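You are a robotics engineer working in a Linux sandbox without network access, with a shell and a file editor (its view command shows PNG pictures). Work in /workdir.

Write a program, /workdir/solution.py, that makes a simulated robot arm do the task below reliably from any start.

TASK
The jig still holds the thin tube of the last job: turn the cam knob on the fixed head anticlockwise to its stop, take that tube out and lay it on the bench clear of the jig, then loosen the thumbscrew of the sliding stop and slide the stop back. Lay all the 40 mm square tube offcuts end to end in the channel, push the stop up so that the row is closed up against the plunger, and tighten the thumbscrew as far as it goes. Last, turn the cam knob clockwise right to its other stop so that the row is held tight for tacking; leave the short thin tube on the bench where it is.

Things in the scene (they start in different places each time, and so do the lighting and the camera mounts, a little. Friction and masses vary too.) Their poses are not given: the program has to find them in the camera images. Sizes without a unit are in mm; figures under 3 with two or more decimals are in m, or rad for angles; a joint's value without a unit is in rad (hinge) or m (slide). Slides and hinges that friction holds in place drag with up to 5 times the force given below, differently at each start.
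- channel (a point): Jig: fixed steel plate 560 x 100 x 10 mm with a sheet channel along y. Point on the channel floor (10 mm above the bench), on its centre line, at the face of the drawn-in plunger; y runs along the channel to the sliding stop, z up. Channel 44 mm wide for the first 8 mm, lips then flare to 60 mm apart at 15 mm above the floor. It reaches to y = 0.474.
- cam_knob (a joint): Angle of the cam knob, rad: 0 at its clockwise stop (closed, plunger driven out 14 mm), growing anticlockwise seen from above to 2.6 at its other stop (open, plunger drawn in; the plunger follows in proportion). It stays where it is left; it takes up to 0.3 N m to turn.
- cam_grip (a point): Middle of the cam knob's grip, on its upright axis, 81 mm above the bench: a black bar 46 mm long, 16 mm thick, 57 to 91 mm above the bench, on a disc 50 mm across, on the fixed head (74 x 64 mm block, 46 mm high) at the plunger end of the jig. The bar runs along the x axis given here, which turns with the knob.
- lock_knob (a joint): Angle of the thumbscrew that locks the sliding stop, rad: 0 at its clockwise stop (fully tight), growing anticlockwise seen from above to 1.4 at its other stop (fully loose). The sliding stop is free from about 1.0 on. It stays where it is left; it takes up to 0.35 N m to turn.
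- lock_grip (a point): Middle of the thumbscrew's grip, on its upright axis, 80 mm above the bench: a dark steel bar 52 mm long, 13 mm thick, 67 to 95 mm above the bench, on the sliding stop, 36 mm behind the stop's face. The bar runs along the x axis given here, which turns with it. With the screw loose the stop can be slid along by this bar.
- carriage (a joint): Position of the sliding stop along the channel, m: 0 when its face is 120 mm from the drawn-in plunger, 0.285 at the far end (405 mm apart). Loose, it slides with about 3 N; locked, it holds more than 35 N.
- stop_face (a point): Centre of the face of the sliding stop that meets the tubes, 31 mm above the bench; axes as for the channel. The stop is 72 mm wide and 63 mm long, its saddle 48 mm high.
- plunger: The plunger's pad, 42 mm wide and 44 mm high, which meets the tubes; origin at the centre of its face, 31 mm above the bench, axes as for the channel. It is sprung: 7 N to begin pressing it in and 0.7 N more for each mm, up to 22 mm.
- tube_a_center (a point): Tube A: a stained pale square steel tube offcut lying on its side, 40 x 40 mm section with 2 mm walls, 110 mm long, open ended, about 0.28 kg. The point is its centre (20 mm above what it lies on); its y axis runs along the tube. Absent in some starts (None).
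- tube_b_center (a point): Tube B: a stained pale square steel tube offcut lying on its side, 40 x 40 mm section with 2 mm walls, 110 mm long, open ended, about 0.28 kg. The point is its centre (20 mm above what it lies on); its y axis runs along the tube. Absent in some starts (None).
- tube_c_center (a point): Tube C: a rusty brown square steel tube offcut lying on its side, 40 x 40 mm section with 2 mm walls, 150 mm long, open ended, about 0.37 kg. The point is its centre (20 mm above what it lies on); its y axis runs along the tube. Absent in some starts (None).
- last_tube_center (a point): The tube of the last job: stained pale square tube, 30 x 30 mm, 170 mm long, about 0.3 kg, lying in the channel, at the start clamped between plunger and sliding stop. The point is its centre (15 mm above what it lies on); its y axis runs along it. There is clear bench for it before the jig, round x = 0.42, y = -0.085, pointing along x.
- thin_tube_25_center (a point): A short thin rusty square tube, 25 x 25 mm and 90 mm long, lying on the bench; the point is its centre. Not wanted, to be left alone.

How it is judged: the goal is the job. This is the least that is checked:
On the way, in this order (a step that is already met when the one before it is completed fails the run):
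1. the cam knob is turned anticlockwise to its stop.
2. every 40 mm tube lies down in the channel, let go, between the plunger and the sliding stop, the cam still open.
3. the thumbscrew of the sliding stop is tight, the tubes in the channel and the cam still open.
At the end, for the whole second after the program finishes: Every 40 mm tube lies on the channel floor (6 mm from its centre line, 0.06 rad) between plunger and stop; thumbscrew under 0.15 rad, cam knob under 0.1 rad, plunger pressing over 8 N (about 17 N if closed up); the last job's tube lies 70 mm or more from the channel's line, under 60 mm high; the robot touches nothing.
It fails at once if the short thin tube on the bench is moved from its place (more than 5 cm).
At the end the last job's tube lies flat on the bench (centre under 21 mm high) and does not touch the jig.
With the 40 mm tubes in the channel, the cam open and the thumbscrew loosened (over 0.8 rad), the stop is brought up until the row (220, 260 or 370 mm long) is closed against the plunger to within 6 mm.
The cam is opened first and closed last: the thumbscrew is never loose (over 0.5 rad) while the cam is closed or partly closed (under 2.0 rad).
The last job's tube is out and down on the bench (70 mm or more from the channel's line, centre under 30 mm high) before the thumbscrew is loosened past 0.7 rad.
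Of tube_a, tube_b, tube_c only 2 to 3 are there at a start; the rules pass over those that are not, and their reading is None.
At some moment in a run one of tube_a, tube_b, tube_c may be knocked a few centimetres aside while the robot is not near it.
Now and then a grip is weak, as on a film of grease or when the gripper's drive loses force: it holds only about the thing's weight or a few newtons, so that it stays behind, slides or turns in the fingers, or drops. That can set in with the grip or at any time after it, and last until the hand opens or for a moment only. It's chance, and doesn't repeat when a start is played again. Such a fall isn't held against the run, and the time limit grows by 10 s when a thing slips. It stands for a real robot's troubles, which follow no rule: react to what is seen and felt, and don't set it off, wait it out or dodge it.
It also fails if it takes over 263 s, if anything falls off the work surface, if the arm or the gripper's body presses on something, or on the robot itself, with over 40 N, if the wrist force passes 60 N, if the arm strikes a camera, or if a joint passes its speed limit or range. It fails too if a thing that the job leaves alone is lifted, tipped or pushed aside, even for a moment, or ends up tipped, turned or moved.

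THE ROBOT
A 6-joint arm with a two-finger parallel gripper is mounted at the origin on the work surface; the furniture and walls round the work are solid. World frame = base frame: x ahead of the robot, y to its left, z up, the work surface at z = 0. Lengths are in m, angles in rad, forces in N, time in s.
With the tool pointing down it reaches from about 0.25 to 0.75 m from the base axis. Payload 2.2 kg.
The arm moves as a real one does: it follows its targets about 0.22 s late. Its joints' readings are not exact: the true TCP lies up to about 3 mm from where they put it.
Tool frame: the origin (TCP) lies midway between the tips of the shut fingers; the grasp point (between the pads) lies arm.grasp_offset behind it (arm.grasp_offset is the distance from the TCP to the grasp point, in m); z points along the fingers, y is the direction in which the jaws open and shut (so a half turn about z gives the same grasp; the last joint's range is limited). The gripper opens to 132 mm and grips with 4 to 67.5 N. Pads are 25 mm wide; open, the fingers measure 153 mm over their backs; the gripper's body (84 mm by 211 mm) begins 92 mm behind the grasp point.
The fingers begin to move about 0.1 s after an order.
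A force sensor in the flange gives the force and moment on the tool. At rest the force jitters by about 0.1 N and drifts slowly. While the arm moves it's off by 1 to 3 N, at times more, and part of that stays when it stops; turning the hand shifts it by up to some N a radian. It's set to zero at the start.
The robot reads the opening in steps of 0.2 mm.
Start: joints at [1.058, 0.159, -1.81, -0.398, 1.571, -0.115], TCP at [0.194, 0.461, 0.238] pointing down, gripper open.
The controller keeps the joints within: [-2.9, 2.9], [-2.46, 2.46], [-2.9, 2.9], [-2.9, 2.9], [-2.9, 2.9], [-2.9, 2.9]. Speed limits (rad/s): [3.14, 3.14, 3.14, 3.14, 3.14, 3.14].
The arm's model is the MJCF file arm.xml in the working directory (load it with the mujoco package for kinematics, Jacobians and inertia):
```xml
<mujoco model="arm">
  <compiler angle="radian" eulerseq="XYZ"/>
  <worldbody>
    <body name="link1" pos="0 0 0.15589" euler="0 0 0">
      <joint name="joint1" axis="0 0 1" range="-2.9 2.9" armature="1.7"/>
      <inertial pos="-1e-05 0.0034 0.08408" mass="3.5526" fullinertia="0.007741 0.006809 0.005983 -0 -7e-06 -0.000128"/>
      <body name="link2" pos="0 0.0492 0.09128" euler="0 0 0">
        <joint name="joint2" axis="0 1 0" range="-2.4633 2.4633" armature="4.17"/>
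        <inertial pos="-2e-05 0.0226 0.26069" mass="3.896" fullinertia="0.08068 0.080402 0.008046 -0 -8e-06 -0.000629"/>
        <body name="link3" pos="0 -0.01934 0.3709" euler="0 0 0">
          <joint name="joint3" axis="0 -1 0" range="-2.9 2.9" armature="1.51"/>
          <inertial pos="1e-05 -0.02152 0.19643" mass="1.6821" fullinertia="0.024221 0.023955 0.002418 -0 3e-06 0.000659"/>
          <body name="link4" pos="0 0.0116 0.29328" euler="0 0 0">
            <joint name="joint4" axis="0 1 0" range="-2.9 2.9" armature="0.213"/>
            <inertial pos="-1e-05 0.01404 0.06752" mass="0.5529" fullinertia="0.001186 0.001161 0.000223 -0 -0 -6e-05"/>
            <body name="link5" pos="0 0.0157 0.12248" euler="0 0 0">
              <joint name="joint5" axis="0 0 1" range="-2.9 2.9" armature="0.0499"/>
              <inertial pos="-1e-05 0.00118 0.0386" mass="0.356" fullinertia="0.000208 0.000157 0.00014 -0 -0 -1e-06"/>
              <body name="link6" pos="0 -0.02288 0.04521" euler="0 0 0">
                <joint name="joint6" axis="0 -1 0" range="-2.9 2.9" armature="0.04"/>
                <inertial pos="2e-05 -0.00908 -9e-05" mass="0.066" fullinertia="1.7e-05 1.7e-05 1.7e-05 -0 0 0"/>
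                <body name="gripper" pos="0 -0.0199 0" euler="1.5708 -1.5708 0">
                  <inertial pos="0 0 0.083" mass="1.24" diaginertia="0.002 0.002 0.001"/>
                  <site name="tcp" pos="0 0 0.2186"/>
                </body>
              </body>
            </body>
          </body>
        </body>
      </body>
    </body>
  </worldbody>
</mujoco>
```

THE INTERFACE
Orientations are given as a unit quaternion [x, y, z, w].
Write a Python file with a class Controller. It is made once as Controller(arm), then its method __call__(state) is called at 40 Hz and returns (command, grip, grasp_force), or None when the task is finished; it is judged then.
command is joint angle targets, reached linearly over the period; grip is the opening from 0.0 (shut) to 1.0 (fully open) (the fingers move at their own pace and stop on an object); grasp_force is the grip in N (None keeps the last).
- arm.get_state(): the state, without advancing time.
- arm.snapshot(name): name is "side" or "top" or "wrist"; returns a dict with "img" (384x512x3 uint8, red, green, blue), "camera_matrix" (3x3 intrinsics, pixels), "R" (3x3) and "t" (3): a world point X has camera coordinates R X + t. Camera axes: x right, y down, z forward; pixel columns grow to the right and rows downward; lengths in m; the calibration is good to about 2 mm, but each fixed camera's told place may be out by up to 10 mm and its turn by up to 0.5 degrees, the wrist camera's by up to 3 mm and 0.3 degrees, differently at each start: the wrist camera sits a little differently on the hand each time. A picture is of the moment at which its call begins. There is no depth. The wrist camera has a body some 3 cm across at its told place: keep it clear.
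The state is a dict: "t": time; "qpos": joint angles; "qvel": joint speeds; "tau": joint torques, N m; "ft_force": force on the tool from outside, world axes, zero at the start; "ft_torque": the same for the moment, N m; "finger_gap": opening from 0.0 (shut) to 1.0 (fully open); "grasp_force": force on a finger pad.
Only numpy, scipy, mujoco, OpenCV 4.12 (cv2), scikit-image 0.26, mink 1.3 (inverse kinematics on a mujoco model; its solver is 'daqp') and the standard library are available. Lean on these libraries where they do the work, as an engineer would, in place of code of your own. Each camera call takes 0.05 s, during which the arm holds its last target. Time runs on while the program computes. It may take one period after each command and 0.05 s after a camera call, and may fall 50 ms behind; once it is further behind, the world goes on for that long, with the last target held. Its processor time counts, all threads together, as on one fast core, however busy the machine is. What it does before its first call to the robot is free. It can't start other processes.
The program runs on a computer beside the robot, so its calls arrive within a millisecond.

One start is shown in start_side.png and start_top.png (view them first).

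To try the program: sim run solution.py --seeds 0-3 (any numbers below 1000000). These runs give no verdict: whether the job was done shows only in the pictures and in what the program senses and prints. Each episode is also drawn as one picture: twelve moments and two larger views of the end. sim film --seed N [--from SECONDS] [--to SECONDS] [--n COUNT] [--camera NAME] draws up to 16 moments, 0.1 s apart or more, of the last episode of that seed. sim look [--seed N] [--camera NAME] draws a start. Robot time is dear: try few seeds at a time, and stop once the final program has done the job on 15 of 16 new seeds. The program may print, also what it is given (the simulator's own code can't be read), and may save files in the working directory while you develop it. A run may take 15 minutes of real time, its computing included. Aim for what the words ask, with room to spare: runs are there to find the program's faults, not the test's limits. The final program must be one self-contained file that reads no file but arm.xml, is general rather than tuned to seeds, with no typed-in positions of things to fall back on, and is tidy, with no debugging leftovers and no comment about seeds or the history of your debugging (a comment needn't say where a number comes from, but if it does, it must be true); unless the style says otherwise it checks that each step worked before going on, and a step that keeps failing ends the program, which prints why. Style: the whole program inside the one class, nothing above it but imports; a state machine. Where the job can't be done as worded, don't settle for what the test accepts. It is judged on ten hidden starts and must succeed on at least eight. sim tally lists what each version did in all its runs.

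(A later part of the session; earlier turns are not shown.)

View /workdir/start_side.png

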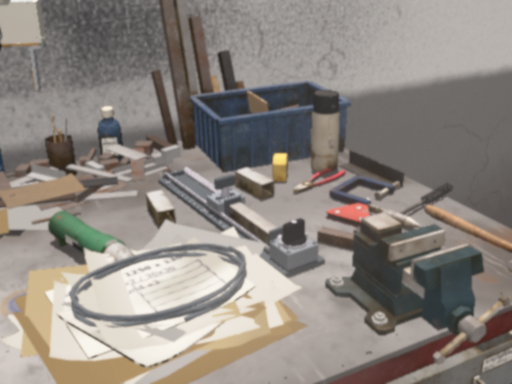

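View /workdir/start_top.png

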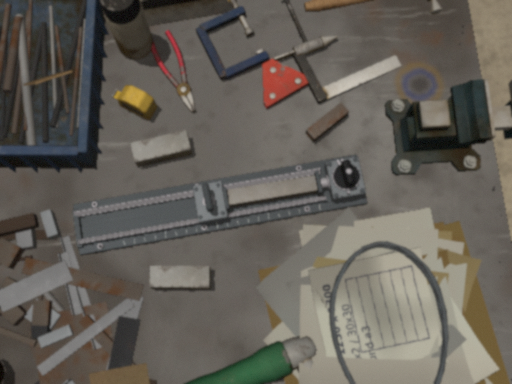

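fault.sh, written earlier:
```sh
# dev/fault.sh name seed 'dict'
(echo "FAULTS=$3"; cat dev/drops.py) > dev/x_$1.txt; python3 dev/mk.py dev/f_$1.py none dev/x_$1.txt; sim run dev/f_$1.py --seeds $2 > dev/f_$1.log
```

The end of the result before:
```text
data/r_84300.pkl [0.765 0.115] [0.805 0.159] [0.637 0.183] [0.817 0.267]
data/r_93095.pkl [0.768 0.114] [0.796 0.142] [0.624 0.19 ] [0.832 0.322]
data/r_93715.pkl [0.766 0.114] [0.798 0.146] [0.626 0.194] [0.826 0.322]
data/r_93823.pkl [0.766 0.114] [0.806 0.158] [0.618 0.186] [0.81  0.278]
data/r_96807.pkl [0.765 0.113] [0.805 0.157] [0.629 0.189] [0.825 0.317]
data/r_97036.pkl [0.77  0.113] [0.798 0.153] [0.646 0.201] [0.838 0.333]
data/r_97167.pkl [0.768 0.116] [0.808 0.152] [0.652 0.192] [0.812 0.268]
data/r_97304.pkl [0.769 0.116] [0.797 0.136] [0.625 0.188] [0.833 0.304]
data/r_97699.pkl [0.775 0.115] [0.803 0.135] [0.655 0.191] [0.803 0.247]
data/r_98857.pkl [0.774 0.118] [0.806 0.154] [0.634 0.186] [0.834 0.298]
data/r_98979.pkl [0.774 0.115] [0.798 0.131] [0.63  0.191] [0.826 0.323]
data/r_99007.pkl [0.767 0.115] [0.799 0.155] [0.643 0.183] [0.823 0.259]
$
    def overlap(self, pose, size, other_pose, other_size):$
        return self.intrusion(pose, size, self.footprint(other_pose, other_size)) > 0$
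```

```bash
cd /workdir; sed -n 1,640p solution.py; awk 'length>120{print FILENAME": "FNR": "length}' solution.py; wc -l solution.py
```

```bash
cd /workdir; python3 dev/mk.py dev/t.py; sim run dev/t.py --seeds 102,105 > dev/r2.log & bash dev/fault.sh a 4 "{1:0.004,3:0.03,4:0.095,5:0.015,6:0.033}"; wait; grep -hE "^seed|peaks| s, | s:|done|Giving|Trace|Error|== .*peak [2-9][0-9]|  grip \[-?[1-9]" dev/r2.log; grep -hv "squeeze\|knob \|stroke" dev/f_a.log
```

```text
from collections import Counter
from types import SimpleNamespace

import cv2
import mink
import mujoco
import numpy as np
from scipy.optimize import differential_evolution, least_squares
from scipy.signal import find_peaks
from scipy.spatial.transform import Rotation
from skimage.feature import peak_local_max


class Controller:
    """Reloads the welding jig.

    A state machine: each state_* method is a generator that yields once per control
    period and returns the name of the next state. A step that goes wrong raises
    Setback; the hand is then freed and the state is tried again from a fresh look.

    The hand always points down, so its pose is (x, y, z, yaw), yaw being the direction
    of the tool's x axis. A box has a size (length, width, height) and a pose
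    (x, y, z, heading, pitch, roll), heading being the direction of its length.
    """

    class Setback(Exception):
        """A step did not work; the message says why."""

    DT = 0.025
    MAX_SETBACKS = 6            # in any one state
    MAX_VISITS = 16             # to any one state

    # Hand.
    FULL_GAP = 0.132
    FINGER_THICKNESS = 0.0105
    PAD_WIDTH = 0.025
    BODY = (0.084, 0.211)
    MAX_GRIP = 67.5
    KNOB_GRIP = 30.0
    LIGHT_GRIP = 10.0
    WRIST_RANGE = 2.1           # of joint 6: keeps the wrist camera off the forearm
    REACH = (0.25, 0.80)
    CRATE_Z = 0.145             # rim of the blue crate, in the way of the gripper's body
    TAPE_Z = 0.04               # yellow tape measure, in the way of the fingers
    SAFE_Z = 0.165              # fingertips clear the knobs and the crate

    # Jig, in its own frame: origin at the drawn-in plunger, y along the channel.
    FLOOR_Z = 0.010
    LIP_Z = 0.025
    KNOB_TOP = 0.095
    BOLTS = np.array([(x, y, 0.016) for y in (0.035, 0.235, 0.435) for x in (-0.041, 0.041)])
    CAM_CAP = np.array([0.0, -0.046, 0.092])
    STOP_RANGE = (0.120, 0.405)
    LOCK_BEHIND_FACE = 0.036
    SADDLE = (0.072, 0.055, 0.048)
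    SADDLE_BEHIND_FACE = 0.0345
    KNOB_GAP = 0.056            # jaws this far open turn freely round either bar

    # Tubes.
    PALE_OFFCUT = (0.110, 0.040, 0.040)
    RUSTY_OFFCUT = (0.150, 0.040, 0.040)
    OFFCUTS = (PALE_OFFCUT, PALE_OFFCUT, RUSTY_OFFCUT)
    LAST_TUBE = (0.170, 0.030, 0.030)
    THIN_TUBE = (0.090, 0.025, 0.025)
    LAY_DOWN = (0.42, -0.085, 0.0)      # the clear bench named in the task: x, y, heading
    ROW_GAP = 0.00875                   # between tubes as they are laid in
    FINGER_ROOM = 0.006                 # on each side of a tube, before gripping
    MIN_SCORE = 0.42                    # edge score at which a tube counts as seen
    MIN_HIDDEN_SCORE = 0.28             # the same for a missing tube, which may be partly hidden
    PALE_TINT = 0.05                    # any tube is warmer in colour than this
    RUSTY_TINT = 0.17                   # a rusty one than this
    TILT_PENALTY = 0.08                 # by which a tilted fit has to beat a level one

    def __init__(self, arm):
        self.arm = arm
        self.model = mujoco.MjModel.from_xml_path("arm.xml")
        self.data = mujoco.MjData(self.model)
        self.configuration = mink.Configuration(self.model)
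        self.reach_task = mink.FrameTask("tcp", "site", position_cost=1.0, orientation_cost=0.3)

        self.pose = None                # commanded hand pose
        self.gap = self.FULL_GAP
        self.grip_force = self.MAX_GRIP
        self.held = None                # the tube in the hand

        self.jig = np.zeros(3)          # x, y, yaw
        self.mount_error = np.zeros(6)
        self.joint_error = np.zeros(6)
        self.sightings = []             # (view, landmark, pixel)
        self.turning_bias = np.zeros(2)
        self.force_zero = np.zeros(3)

        self.cam = SimpleNamespace(name="cam knob", size=(0.044, 0.016, 0.032), z=0.073, grip_z=0.068,
                                   travel=2.6, y=self.CAM_CAP[1], angle=0.0)
        self.lock = SimpleNamespace(name="thumbscrew", size=(0.048, 0.013, 0.022), z=0.081, grip_z=0.072,
                                    travel=1.4, y=None, angle=0.0)
        self.floor_tint = 0.0
        self.offcuts = []
        self.last_tube = None
        self.bystanders = []
        self.crate = None
        self.tape = None
        self.blocked = []               # places where the fingers came down on something

        self.setbacks = Counter()
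        self.machine = self.run()

    def __call__(self, state):
        self.sense(state)
        if self.pose is None:
            self.pose = self.hand.copy()
            self.configuration.update(state["qpos"])
        try:
            next(self.machine)
        except StopIteration:
            return None
        return self.joint_targets(), self.gap / self.FULL_GAP, self.grip_force

    # ------------------------------------------------------------------ state machine

    def run(self):
        name, visits = "survey", Counter()
        while name != "done":
            visits[name] += 1
            if visits[name] > self.MAX_VISITS:
                print(f"Giving up in state {name}: the job is getting no further")
                return
            try:
                name = yield from getattr(self, "state_" + name)()
            except self.Setback as why:
                print(f"{self.state['t']:.1f} s, {name}: {why}")
                yield from self.free_hand()
                self.setbacks[name] += 1
                if self.setbacks[name] > self.MAX_SETBACKS:
                    print(f"Giving up in state {name}: {why}")
                    return
        print(f"Job done after {self.state['t']:.1f} s")

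    def state_survey(self):
        """Find the jig, calibrate the hand and its camera on it, and find the tubes."""
        self.jig = self.find_jig(self.arm.snapshot("top"))
        self.sightings = []
        self.gap = 0.0
        views, forces = [], [(self.hand[3], self.state["ft_force"])]
        quarter = np.pi / 2
        for x, y, z, yaw in ((-0.12, 0.34, 0.24, quarter), (0.07, 0.28, 0.20, quarter),
                             (-0.08, 0.26, 0.22, 0.0), (0.06, 0.18, 0.18, 0.0),
                             (-0.03, 0.09, 0.22, -quarter), (0.0, 0.02, 0.18, 0.0)):
            yield from self.move([*self.from_jig(x, y), z, self.jig[2] + yaw], spin=1.5)
            views.append((yield from self.look()))
            forces.append((self.hand[3], self.state["ft_force"]))
            self.fit_force_bias(forces)
        for radius in (0.028, 0.005):
            self.sightings = []
            self.calibrate(views, radius)
        if len(self.sightings) < 12:
            raise self.Setback("the jig's bolts are not where the top camera suggests")
        self.measure_stop(views)
        self.find_tubes(views)
        red, green, blue = range(3)
        self.crate = self.find_coloured(views, blue, red, 0.17, self.CRATE_Z)
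        self.tape = self.find_coloured(views, green, blue, 0.5, self.TAPE_Z)
        return "open_cam"

    def state_open_cam(self):
        yield from self.turn_to_stop(self.cam, self.cam.travel)
        return "unload"

    def state_unload(self):
        """Take the last job's tube to the clear bench."""
        tube = self.last_tube
        yield from self.settle_doubts()
        yield from self.inspect(tube)
        if not self.put_away(tube):
            yield from self.transfer(tube, self.lay_down_place())
            yield from self.inspect(tube)
            if not self.put_away(tube):
                raise self.Setback("the last job's tube is not lying flat on the clear bench")
        return "open_stop"

    def state_open_stop(self):
        """Loosen the thumbscrew and slide the stop back, well beyond the row to come."""
        yield from self.slide_stop(min(self.row_length() + 0.06, self.STOP_RANGE[1] - 0.001), tolerance=0.003)
        return "load"

    def state_load(self):
        """Lay in the next offcut, first moving up any that lies in its place."""
        yield from self.settle_doubts()
        waiting = [tube for tube in self.offcuts if not self.in_channel(tube)]
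        if not waiting:
            return "check_row"
        yield from self.inspect(waiting[0])
        if self.in_channel(waiting[0]):
            return "load"
        tube = self.first_to_move(waiting[0])
        if tube is not waiting[0]:
            yield from self.inspect(tube)
        yield from self.transfer(tube, self.slot(tube))
        yield from self.inspect(tube)
        if not self.in_channel(tube):
            raise self.Setback("an offcut has not gone down into the channel")
        return "load"

    def state_check_row(self):
        """Look over the whole row, in case a tube has been knocked since it was laid in."""
        yield from self.inspect_row()
        return "close_up" if all(map(self.in_channel, self.offcuts)) else "load"

    def state_close_up(self):
        """Push the row up against the plunger."""
        yield from self.slide_stop(self.row_length() - 0.001, tolerance=0.0025)
        return "tighten"

    def state_tighten(self):
        yield from self.turn_to_stop(self.lock, 0.0)
        if abs(self.stop_face() - self.row_length()) > 0.0035:
            print(f"{self.state['t']:.1f} s: the stop has not stayed up against the row")
            return "close_up"
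        return "check_closed_row"

    def state_check_closed_row(self):
        """Make sure that every offcut is in the closed row before it is clamped."""
        start = 0.0
        for tube in sorted(self.offcuts, key=lambda tube: self.to_jig(tube.pose)[1]):
            tube.pose[:2] = self.from_jig(self.to_jig(tube.pose)[0], start + tube.size[0] / 2)
            start += tube.size[0]
        yield from self.inspect_row()
        if not all(map(self.in_channel, self.offcuts)):
            print(f"{self.state['t']:.1f} s: an offcut has come out of the row")
            return "open_stop"
        return "close_cam"

    def state_close_cam(self):
        yield from self.turn_to_stop(self.cam, 0.0)
        yield from self.rise()
        yield from self.wait(0.4)
        return "done"

    # ------------------------------------------------------------------ what counts as done

    def row_length(self):
        return sum(tube.size[0] for tube in self.offcuts)

    def stop_face(self):
        return self.lock.y - self.LOCK_BEHIND_FACE

    def lies_flat(self, tube, base):
        return abs(tube.pose[2] - base - tube.size[2] / 2) < 0.0035 and np.abs(tube.pose[4:]).max() < 0.07

    def lay_down_place(self):
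        """The clear bench for the last job's tube, moved over if the jig or an offcut comes too near."""
        x, y, heading = self.LAY_DOWN
        place = np.array([x, y, self.LAST_TUBE[2] / 2, heading])
        place[0] -= max(0.062 - self.clearance(place, self.LAST_TUBE), 0.0)
        room = np.add(self.LAST_TUBE, [0.01, 0.045, 0.0])
        while place[1] > y - 0.04 and any(self.overlap(place, room, tube.pose, tube.size) for tube in self.offcuts):
            place[1] -= 0.005
        return place

    def clearance(self, pose, size):
        """Distance of a box's nearest corner from the channel's line."""
        return min(abs(self.to_jig(corner)[0]) for corner in self.footprint(pose, size))

    def put_away(self, tube):
        place = self.lay_down_place()
        return (self.lies_flat(tube, 0.0) and self.clearance(tube.pose, tube.size) > 0.056
                and np.linalg.norm(tube.pose[:2] - place[:2]) < 0.03
                and abs(self.wrap_half(tube.pose[3] - place[3])) < 0.4)

    def in_channel(self, tube):
        across, along = self.to_jig(tube.pose)
        return (self.lies_flat(tube, self.FLOOR_Z) and abs(across) < 0.004 and 0.0 < along < self.stop_face()
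                and abs(self.wrap_half(tube.pose[3] - self.jig[2] - np.pi / 2)) < 0.05)

    def slot(self, tube):
        """The (x, y, z, heading) at which an offcut is laid into the channel."""
        start = self.ROW_GAP
        for other in self.offcuts:
            if other is tube:
                break
            start += other.size[0] + self.ROW_GAP
        centre = self.from_jig(0.0, start + tube.size[0] / 2)
        return np.array([*centre, self.FLOOR_Z + tube.size[2] / 2, self.jig[2] + np.pi / 2])

    def first_to_move(self, tube):
        """The tube itself if its slot is free, else the one that has to make room for it."""
        for _ in self.offcuts:
            room = (tube.size[0] + 0.005, tube.size[1])
            blocking = [other for other in self.offcuts
                        if other is not tube and self.overlap(self.slot(tube), room, other.pose, other.size)]
            if not blocking:
                return tube
            tube = blocking[0]
        raise self.Setback("the offcuts lie in each other's places")

    # ------------------------------------------------------------------ knobs and the stop

    def turn_to_stop(self, knob, goal):
        """Turn a knob until its end stop is felt, in as many strokes as the wrist needs."""
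        for _ in range(4):
            end = yield from self.take_knob(knob, goal)
            felt = yield from self.stroke(knob, end, to_stop=end == goal)
            yield from self.let_go_of_knob(knob)
            if felt and abs(knob.angle - goal) < 0.15:
                knob.angle = goal
                return
        raise self.Setback(f"the {knob.name} stays at {knob.angle:.2f} rad")

    def take_knob(self, knob, goal):
        """Grip a knob's bar; returns how far towards the goal this grip can turn it."""
        if knob.y is None:
            yield from self.travel([*self.from_jig(-0.07, 0.3), 0.2, self.jig[2]], 0.0)
            self.measure_knob(knob, [(yield from self.look())])
        if np.linalg.norm(self.hand[:3] - [*self.from_jig(0.0, knob.y), knob.grip_z]) > 0.005:
            above = self.knob_grip(knob, goal)[0]
            above[2] = self.SAFE_Z
            yield from self.travel(above, self.KNOB_GAP)
            self.measure_knob(knob, [(yield from self.look())])
            yield from self.move([*self.from_jig(0.0, knob.y), 0.10, above[3]], speed=0.15)
            if (yield from self.descend(knob.grip_z)):
                raise self.Setback(f"the fingers struck something on the way down to the {knob.name}")
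            self.measure_knob(knob, [(yield from self.look())])
        pose, end = self.knob_grip(knob, goal)
        yield from self.move(pose, spin=1.8)
        yield from self.settle()
        gap = yield from self.squeeze(self.KNOB_GRIP)
        if not -0.002 < gap - knob.size[1] < 0.005:
            raise self.Setback(f"the fingers closed to {gap * 1000:.0f} mm on the {knob.name}")
        return end

    def knob_grip(self, knob, goal):
        """The hand pose on the bar that allows most of the turn, and the knob angle it reaches."""
        centre = self.from_jig(0.0, knob.y)
        middle = self.free_yaw(centre)
        options = []
        for half_turns in (-1, 0, 1):
            zero = self.jig[2] + half_turns * np.pi
< truncated lines 338-354 >
...e_zero)
            if left > 0.1:
                drags.append(torque)
            elif to_stop and torque > 0.35 + (np.median(drags) if len(drags) > 8 else 0.35):
                felt = not self.bar_slipping(knob, 0.0015)
                break
            if left < (-0.08 if to_stop else 0.05) or lead > 0.4:
                break
            if self.bar_slipping(knob, 0.003) or np.linalg.norm(self.force) > 35.0:
                break
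            self.grip_force = float(np.clip(20.0 + 50.0 * torque, self.grip_force, self.MAX_GRIP))
            speed = min(speed + 0.08, float(np.clip(2.5 * (left - lead), 0.15, 1.0)))
            self.pose[3] += sense * speed * self.DT
            self.give_way(np.eye(3))
            yield
        self.pose[3] = self.hand[3]
        return felt

    def slide_stop(self, face, tolerance):
        """Loosen the thumbscrew if need be, and slide the stop by its bar until its face is at a place."""
        for _ in range(3):
            if self.lock.angle < 1.1:
                yield from self.turn_to_stop(self.lock, self.lock.travel)
            yield from self.take_knob(self.lock, self.lock.angle)
            yield from self.push(face - self.stop_face())
            self.lock.y = self.to_jig(self.hand)[1]
            yield from self.let_go_of_knob(self.lock)
            if abs(self.stop_face() - face) < tolerance:
                return
        raise self.Setback(f"the stop stays {abs(self.stop_face() - face) * 1000:.0f} mm from its place")

    def push(self, distance):
        """Move the gripped thumbscrew along the channel, going by where the hand really is."""
        along = np.sign(distance) * np.array([*self.direction(self.jig[2] + np.pi / 2), 0.0])
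        sideways = np.eye(3) - np.outer(along, along)
        goal, speed = self.hand[:3] @ along + abs(distance), 0.0
        for _ in range(round(16.0 / self.DT)):
            left = goal - self.hand[:3] @ along
            if left < 0.0004 or np.linalg.norm(self.force) > 42.0 or self.bar_slipping(self.lock, 0.001):
                break
            pace = np.interp(np.linalg.norm(sideways @ self.force), [12.0, 26.0], [0.05, 0.01])
            if distance < 0:
                pace = min(pace, 0.02)      # it is about to meet the tubes
            speed = min(speed + 0.0007, float(np.clip(1.5 * left, 0.005, pace)))
            self.pose[:3] += speed * self.DT * along
            self.give_way(1.6 * sideways)
            yield
        self.pose[:3] += along * ((self.hand[:3] - self.pose[:3]) @ along)
        yield from self.wait(0.2)

    def bar_slipping(self, knob, play):
        """Whether the jaws no longer lie flat on the bar; if so the grip is eased, lest it snap shut off centre."""
        slipping = abs(self.finger_gap - knob.size[1]) > play
        if slipping:
            self.grip_force = self.LIGHT_GRIP
        return slipping

    def give_way(self, directions):
        """Yield to sideways forces on a gripped bar."""
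        force = directions @ self.force
        self.pose[:3] += 0.00025 * self.DT * (force - np.clip(force, -4.0, 4.0))

    def let_go_of_knob(self, knob):
        """Open the hand and see where the knob has been left."""
        self.gap, self.grip_force = self.KNOB_GAP, self.LIGHT_GRIP
        yield from self.wait(0.25)
        self.pose[:3] = *self.from_jig(0.0, knob.y), knob.grip_z
        yield from self.open_jaws(self.KNOB_GAP)
        self.measure_knob(knob, [(yield from self.look())])

    # ------------------------------------------------------------------ carrying tubes

    def transfer(self, tube, place):
        """Carry a tube to place = (x, y, z, heading) of its centre; put it back if it won't go there."""
        origin = tube.pose[:4].copy()
        if self.lies_flat(tube, 0.0):
            tube.on_bench = origin
        yield from self.pick(tube)
        if self.finger_gap > tube.size[1] + 0.003 and tube.on_bench is not None:
            trouble, origin = "a tube was caught by its corners", tube.on_bench
        else:
            yield from self.carry(tube, place)
            if (yield from self.set_down(tube, place)):
                return
            trouble = "a tube came down on something"
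            for other in self.offcuts:
                other.in_doubt = other is not tube and np.linalg.norm(other.pose[:2] - place[:2]) < 0.25
        yield from self.carry(tube, origin)
        yield from self.set_down(tube, origin, anywhere=True)
        raise self.Setback(trouble + " and has been put back")

    def pick(self, tube):
        shift, z, top, opening = self.plan_grip(tube)
        yaw = self.hand_yaw(tube.pose, tube.pose[3])
        spot = tube.pose[:2] + shift * self.direction(tube.pose[3])
        yield from self.travel([*spot, self.SAFE_Z, yaw], opening)
        yield from self.move([*spot, top + 0.016, yaw], speed=0.18)
        if (yield from self.descend(z)):
            if self.hand[2] > top - 0.008:
                self.blocked.append(spot)
                raise self.Setback("the fingers struck something on the way down to a tube")
            yield from self.move(self.hand + [0.0, 0.0, 0.002, 0.0])
        yield from self.settle()
        for _ in range(3):
            gap = yield from self.squeeze(self.MAX_GRIP)
            if not tube.size[1] - 0.003 < gap < tube.size[1] * 1.45:
                raise self.Setback(f"the fingers closed to {gap * 1000:.0f} mm on a tube")
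            if self.state["grasp_force"] > 0.6 * self.MAX_GRIP:
                break
            print(f"{self.state['t']:.1f} s: the grip is only {self.state['grasp_force']:.0f} N; gripping again")
            yield from self.open_jaws(opening)
        else:
            raise self.Setback("the grip on a tube stays weak")
        self.held = tube
        # Where the tube's centre is in the hand: ahead along the tool's x axis, and up.
        tube.ahead = (tube.pose[:2] - self.hand[:2]) @ self.direction(yaw)
        tube.above = tube.pose[2] - self.hand[2]

    def plan_grip(self, tube):
        """Where the fingers have room: shift along the tube, fingertip height, the tube's top there, jaw opening."""
        (length, width, height), (heading, pitch, roll) = tube.size, tube.pose[3:]
        rolled = abs(np.sin(2 * roll))
        opening = width * np.sqrt(1 + rolled) + 2 * self.FINGER_ROOM
        finger_size = (self.PAD_WIDTH + 0.004, self.FINGER_THICKNESS + 0.004)
        to_finger = (opening + self.FINGER_THICKNESS) / 2 * self.direction(heading + np.pi / 2)
        obstacles = self.jig_parts() + [(other.pose, other.size, other.pose[2] + other.size[2] / 2)
                                        for other in [self.last_tube, *self.offcuts, *self.bystanders]
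                                        if other is not tube]
        options = []
        for shift in np.linspace(-1, 1, 21) * min(length / 2 - 0.009, 0.06):
            spot = tube.pose[:2] + shift * self.direction(heading)
            top = tube.pose[2] + height / 2 - shift * np.tan(pitch)
            z = max(top - 0.020 - 0.012 * rolled, 0.008)
            cost = abs(shift) + 0.1 * sum(np.linalg.norm(spot - place) < 0.024 for place in self.blocked)
            cost += 3 * self.intrusion([*spot, 0.0, heading], np.add(self.BODY, 0.012), self.crate)
            for finger in ([*(spot + to_finger), 0.0, heading], [*(spot - to_finger), 0.0, heading]):
                cost += 3 * self.intrusion(finger, np.add(finger_size, 0.012), self.tape)
                for pose, size, obstacle_top in obstacles:
                    if self.overlap(finger, finger_size, pose, size):
                        z = max(z, obstacle_top + 0.002)
            if top - z > 0.009:
                options.append((cost - 2 * (top - z), shift, z, top))
        if not options:
            raise self.Setback("there is no room for the fingers beside a tube")
        return (*min(options)[1:], opening)

    def jig_parts(self):
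        """(pose, size, height) of the channel, the head, the stop's saddle and the room its thumbscrew takes."""
        parts = ((0.235, (0.066, 0.480), self.LIP_Z),
                 (self.cam.y, (0.074, 0.092), self.KNOB_TOP),
                 (self.stop_face() + self.SADDLE_BEHIND_FACE, self.SADDLE, self.SADDLE[2]),
                 (self.lock.y, (0.054, 0.074), self.KNOB_TOP))
        return [([*self.from_jig(0.0, y), 0.0, self.jig[2]], size, height) for y, size, height in parts]

    def carry(self, tube, place):
        """Lift the tube just clear of what is in its way and bring it over the place."""
        start = self.pose.copy()
        yaw = self.hand_yaw(place, place[3])
        goal = np.array([*(place[:2] - tube.ahead * self.direction(yaw)), 0.0, yaw])
        underside = 0.066       # over the other tubes, even if it has sagged in the fingers
        for share in np.linspace(0.0, 1.0, 15):
            passing = start + share * (goal - start)
            passing[:2] += tube.ahead * self.direction(passing[3])
            for pose, size, height in self.jig_parts():
                if self.overlap(passing, np.add(tube.size, 0.004), pose, size):
                    underside = max(underside, height + 0.011)
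        goal[2] = start[2] = max(underside + tube.size[2] / 2 - tube.above, start[2])
        yield from self.move(self.pose + [0.0, 0.0, 0.018, 0.0], speed=0.05)
        yield from self.move(start, speed=0.15)
        yield from self.wait(0.1)
        yield from self.move(goal, speed=0.18, spin=1.0)

    def set_down(self, tube, place, anywhere=False):
        """Lower the tube until it rests, and let go; returns False if it comes to rest far too high."""
        self.measure_in_hand(tube, (yield from self.look()))
        yield from self.move([*(place[:2] - tube.ahead * self.direction(self.pose[3])), *self.pose[2:]])
        self.grip_force = min(20.0 + 700.0 * abs(tube.ahead), self.MAX_GRIP)   # a hard grip would jolt on landing
        z = place[2] - tube.above
        touched = yield from self.descend(z - 0.005, creep_for=0.012)
        if touched and self.hand[2] - z > 0.03 and not anywhere:
            return False
        if touched and self.hand[2] - z > 0.005:
            # One end may be hanging low: a light grip lets the tube swing level as it is lowered.
            self.grip_force = self.LIGHT_GRIP
            yield from self.descend(z - 0.003, creep_for=0.012)
        self.held = None
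        tube.pose = np.array([*place, 0.0, 0.0])
        yield from self.wait(0.15)
        yield from self.open_jaws(self.finger_gap + 2 * self.FINGER_ROOM)
        yield from self.rise()
        return True

    def check_hold(self):
        """Keep track of the tube in the hand, and notice when it is gone."""
        tube = self.held
        if tube is None:
            return
        if self.finger_gap < tube.size[1] - 0.004:
            self.held = None
            raise self.Setback("a tube has slipped out of the fingers")
        tube.pose[:2] = self.hand[:2] + tube.ahead * self.direction(self.hand[3])
        tube.pose[3] = self.hand[3]

    def free_hand(self):
        """After a setback: stop, let go of whatever is held, and rise clear."""
        self.held = None
        self.pose = self.hand.copy()
        if self.gap == 0.0:
            yield from self.open_jaws(self.finger_gap + 2 * self.FINGER_ROOM)
        yield from self.wait(0.3)
        while self.pose[2] < self.SAFE_Z and np.linalg.norm(self.force) < 35.0:
            self.pose[2] += (0.04 if np.linalg.norm(self.force) > 12.0 else 0.1) * self.DT
            self.give_way(np.diag([3.0, 3.0, 0.0]))
            yield
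        yield from self.wait(0.3)

    # ------------------------------------------------------------------ moving the arm

    def sense(self, state):
        self.state = state
        tool = self.tool_frame(state["qpos"] + self.joint_error)
        yaw = np.arctan2(tool[1, 0], tool[0, 0])
        if self.pose is not None:
            yaw += 2 * np.pi * np.round((self.pose[3] - yaw) / (2 * np.pi))
        self.hand = np.array([*tool[:3, 3], yaw])
        self.finger_gap = state["finger_gap"] * self.FULL_GAP
        self.force = state["ft_force"] - self.force_bias(yaw) - self.force_zero

    def force_bias(self, yaw):
        """The part of the force reading that turns with the hand."""
        return Rotation.from_euler("z", yaw).apply([*self.turning_bias, 0.0])

    def fit_force_bias(self, readings):
        """Fit the turning part of the force reading to (yaw, force) pairs taken in free air."""
        turns = np.exp(1j * np.array([yaw for yaw, _ in readings]))
        sideways = np.array([force[0] + 1j * force[1] for _, force in readings])
        bias = np.linalg.lstsq(np.c_[turns, np.ones(len(turns))], sideways, rcond=0.05)[0][0]
        self.turning_bias = np.array([bias.real, bias.imag])
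        self.zero_force()

    def zero_force(self):
        self.force_zero = self.state["ft_force"] - self.force_bias(self.hand[3])
        self.torque_zero = self.state["ft_torque"][2]
        self.force = np.zeros(3)

    def tool_frame(self, joints):
        self.data.qpos[:] = joints
        mujoco.mj_kinematics(self.model, self.data)
        frame = np.eye(4)
        frame[:3, :3], frame[:3, 3] = self.data.site_xmat[0].reshape(3, 3), self.data.site_xpos[0]
        return frame

    def joint_targets(self):
        down = mink.SO3.from_z_radians(self.pose[3]) @ mink.SO3.from_x_radians(np.pi)
        self.reach_task.set_target(mink.SE3.from_rotation_and_translation(down, self.pose[:3]))
        for _ in range(2):
            step = mink.solve_ik(self.configuration, [self.reach_task], 1.0, "daqp", damping=1e-6)
            self.configuration.integrate_inplace(step, 1.0)
        return self.configuration.q - self.joint_error

    def free_yaw(self, position):
        """The hand's yaw with joint 6 in the middle of its range."""
        return np.arctan2(position[1], position[0]) - 0.06

    def hand_yaw(self, position, heading):
        """Of the hand's yaws along a heading, the nearest one that the wrist allows."""
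        yaws = self.wrap_half(heading) + np.array([-np.pi, 0.0, np.pi])
        yaws = yaws[np.abs(yaws - self.free_yaw(position)) <= self.WRIST_RANGE]
        return yaws[np.argmin(np.abs(yaws - self.pose[3]))]

    def wait(self, seconds):
        for _ in range(round(seconds / self.DT)):
            self.check_hold()
            yield

    def settle(self):
        """Wait for the arm to catch up with its target."""
        yield from self.wait(0.15)
        for _ in range(round(0.7 / self.DT)):
            if np.linalg.norm((self.hand - self.pose) * [1, 1, 1, 0.1]) < 0.0005:
                return
            yield from self.wait(self.DT)

    def move(self, goal, speed=0.3, spin=1.5):
        """Move smoothly along a straight line through free air."""
        start, goal = self.pose.copy(), np.array(goal, float)
        if not self.REACH[0] < np.hypot(*goal[:2]) < self.REACH[1]:
solution.py: 1052: 122
1139 solution.py
```

```text
seed 102: ran (173.3 s, 12.1 s of it while the program computed)
  peaks (forces smoothed over 0.04 s; joint_speed as a share of its limit): {'wrist_N': 27.75, 'joint_speed': 0.56}
      69.5 == load (peak 30 N)
     111.0   grip [-9.2 20.  40.  52. ]
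    114.8 s, load: the fingers struck something on the way down to a tube
     118.7   grip [-46.   20.1  40.1  52. ]
    Job done after 171.8 s
seed 105: ran (146.75 s, 9.7 s of it while the program computed)
  peaks (forces smoothed over 0.04 s; joint_speed as a share of its limit): {'wrist_N': 31.53, 'joint_speed': 0.56}
      65.9 == load (peak 33 N)
      90.1   grip [-23.   27.   40.2  52. ]
     121.6 == tighten (peak 28 N)
    Job done after 145.3 s
seed 102 drawn, picture: /workdir/pics/film_27_102.png
seed 105 drawn, picture: /workdir/pics/film_27_105.png
seed 4: ran (189.65 s, 14.92 s of it while the program computed)
  peaks (forces smoothed over 0.04 s; joint_speed as a share of its limit): {'wrist_N': 24.74, 'joint_speed': 0.56}
  printed:
       0.0 == survey (peak 0 N)
      11.4   search 0.17 v 5 0.1s xy [ 0.8 97.8] z 25.8 hd 0.006 p 0.00 r 0.00 s 0.70
      11.4   search 0.11 v 5 0.8s xy [ 96.3 331.7] z 20.2 hd 0.139 p 0.00 r 0.00 s 0.71 | xy [ 94.7 141.3] z 20.1 hd -0.139 p 0.00 r 0.00 s 0.62 | xy [-149.3  290.7] z 18.5 hd -0.229 p 0.00 r 0.00 s 0.44
      11.4   search 0.15 v 5 0.8s xy [-148.3  292. ] z 19.7 hd -0.222 p 0.00 r 0.00 s 0.63 | xy [ 93.7 351.7] z 20.0 hd 0.139 p 0.00 r 0.00 s 0.50
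      11.4   search 0.09 v 5 0.6s xy [116.7 -16.2] z 12.7 hd 0.553 p 0.00 r 0.00 s 0.67
      11.4 == open_cam (peak 4 N)
      29.5 == unload (peak 17 N)
      32.8   search 0.17 v 11 1.1s xy [ 0.7 97.6] z 24.2 hd 0.003 p 0.00 r 0.00 s 0.79
      32.8   grip [ 0.  27.  39.2 42. ]
      39.9 ** forced drop
    40.4 s, unload: a tube has slipped out of the fingers
      41.6 == unload (peak 7 N)
      43.8   search 0.17 v 13 1.1s xy [ 4.9 92.6] z 24.8 hd -0.001 p 0.00 r 0.00 s 0.69
      46.9   search 0.17 v 15 1.6s xy [ 4.8 92.7] z 24.4 hd -0.003 p 0.00 r 0.00 s 0.71
      46.9   grip [ 0.  27.  39.4 42. ]
      56.4   inhand v 16 0.0 -2.8 -> 0.3 -2.8 pitch 0.000
      60.7   descend to 12.8 touched True at 16.9 [-2.4  1.4  7.4]
      64.3   search 0.17 v 18 1.0s xy [-180.   137.4] z 13.6 hd 1.529 p 0.00 r 0.00 s 0.58
      64.3 == open_stop (peak 14 N)
      83.4 == load (peak 26 N)
      87.2   search 0.11 v 24 1.0s xy [ 94.7 141.1] z 20.0 hd -0.139 p 0.00 r 0.00 s 0.68
      87.2   grip [ 0. 20. 40. 52.]
      94.6 ** forced drop
      95.1   inhand v 25 -0.1 -0.1 -> 10.4 -0.1 pitch 0.000
    95.1 s, load: a tube has slipped out of the fingers
      96.8 == load (peak 5 N)
      98.9   search 0.11 v 27 1.0s xy [-0.5 73.2] z 29.9 hd -0.004 p 0.00 r 0.00 s 0.72
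      98.9 == load (peak 3 N)
     102.7   search 0.15 v 29 1.0s xy [-148.   292.3] z 20.4 hd -0.223 p 0.00 r 0.00 s 0.67
     106.3   search 0.11 v 31 0.9s xy [-0.4 73.2] z 30.0 hd 0.000 p 0.00 r 0.00 s 0.70
     106.3   grip [ 0. 30. 50. 52.]
     113.1   inhand v 32 -0.4 -0.1 -> -0.1 -0.1 pitch 0.000
     116.1   descend to 25.1 touched True at 30.1 [-4.5  1.9 10.1]
     119.6   search 0.11 v 34 0.9s xy [ 0.7 63.1] z 29.8 hd 0.003 p 0.00 r 0.00 s 0.67
     119.6 == load (peak 11 N)
     123.3   search 0.15 v 36 1.0s xy [-148.2  292. ] z 20.7 hd -0.222 p 0.00 r 0.00 s 0.66
     123.3   grip [ 0.  20.7 40.7 52. ]
     131.0 ** forced drop
     131.4   inhand v 37 0.0 -0.1 -> -5.1 -0.1 pitch 0.000
    131.5 s, load: a tube has slipped out of the fingers
     133.2 == load (peak 6 N)
     135.3   search 0.15 v 39 0.9s xy [ -0.7 197.1] z 30.0 hd -0.000 p 0.00 r 0.00 s 0.76
     135.3 == load (peak 3 N)
     138.6   search 0.11 v 41 1.0s xy [ 96.6 331.1] z 19.7 hd 0.144 p 0.00 r 0.00 s 0.68
     138.6   grip [ 0.  19.7 39.7 52. ]
     145.7 ** forced drop
     146.2   inhand v 42 -0.0 -0.1 -> 3.0 -0.1 pitch 0.000
    146.2 s, load: a tube has slipped out of the fingers
     148.0 == load (peak 5 N)
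     150.1   search 0.11 v 44 0.9s xy [ -0.4 340.3] z 30.6 hd -0.000 p 0.00 r 0.00 s 0.65
     150.1 == load (peak 2 N)
     150.1 == check_row (peak 0 N)
     154.0   row v 46 xy [ 0.6 62.9] z 30.3 hd -0.001 p 0.00 r 0.00 s 0.68
     154.0   row v 46 xy [ -0.7 197.1] z 29.8 hd -0.001 p 0.00 r 0.00 s 0.79
     154.0   row v 46 xy [ -0.4 340.4] z 29.7 hd -0.001 p 0.00 r 0.00 s 0.76
     154.0 == close_up (peak 3 N)
     164.2 == tighten (peak 19 N)
     168.3 == check_closed_row (peak 6 N)
     171.8   row v 52 xy [ 0.6 54. ] z 29.6 hd 0.002 p 0.00 r 0.00 s 0.67
     171.8   row v 52 xy [ -0.6 184.4] z 29.9 hd 0.001 p 0.00 r 0.00 s 0.72
     171.8   row v 52 xy [ -0.4 315.2] z 28.8 hd -0.000 p 0.00 r 0.00 s 0.69
     171.8 == close_cam (peak 3 N)
    Job done after 188.0 s
    data/r_97304.pkl cal [ 0.6061 -0.2157  0.0417] [ 0.0007 -0.0017  0.0014 -0.0019 -0.0002  0.0004] [-0.      0.0001  0.0003 -0.0015  0.0023 -0.0077] 38
seed 4 drawn, picture: /workdir/pics/film_28_4.png
1 run
```

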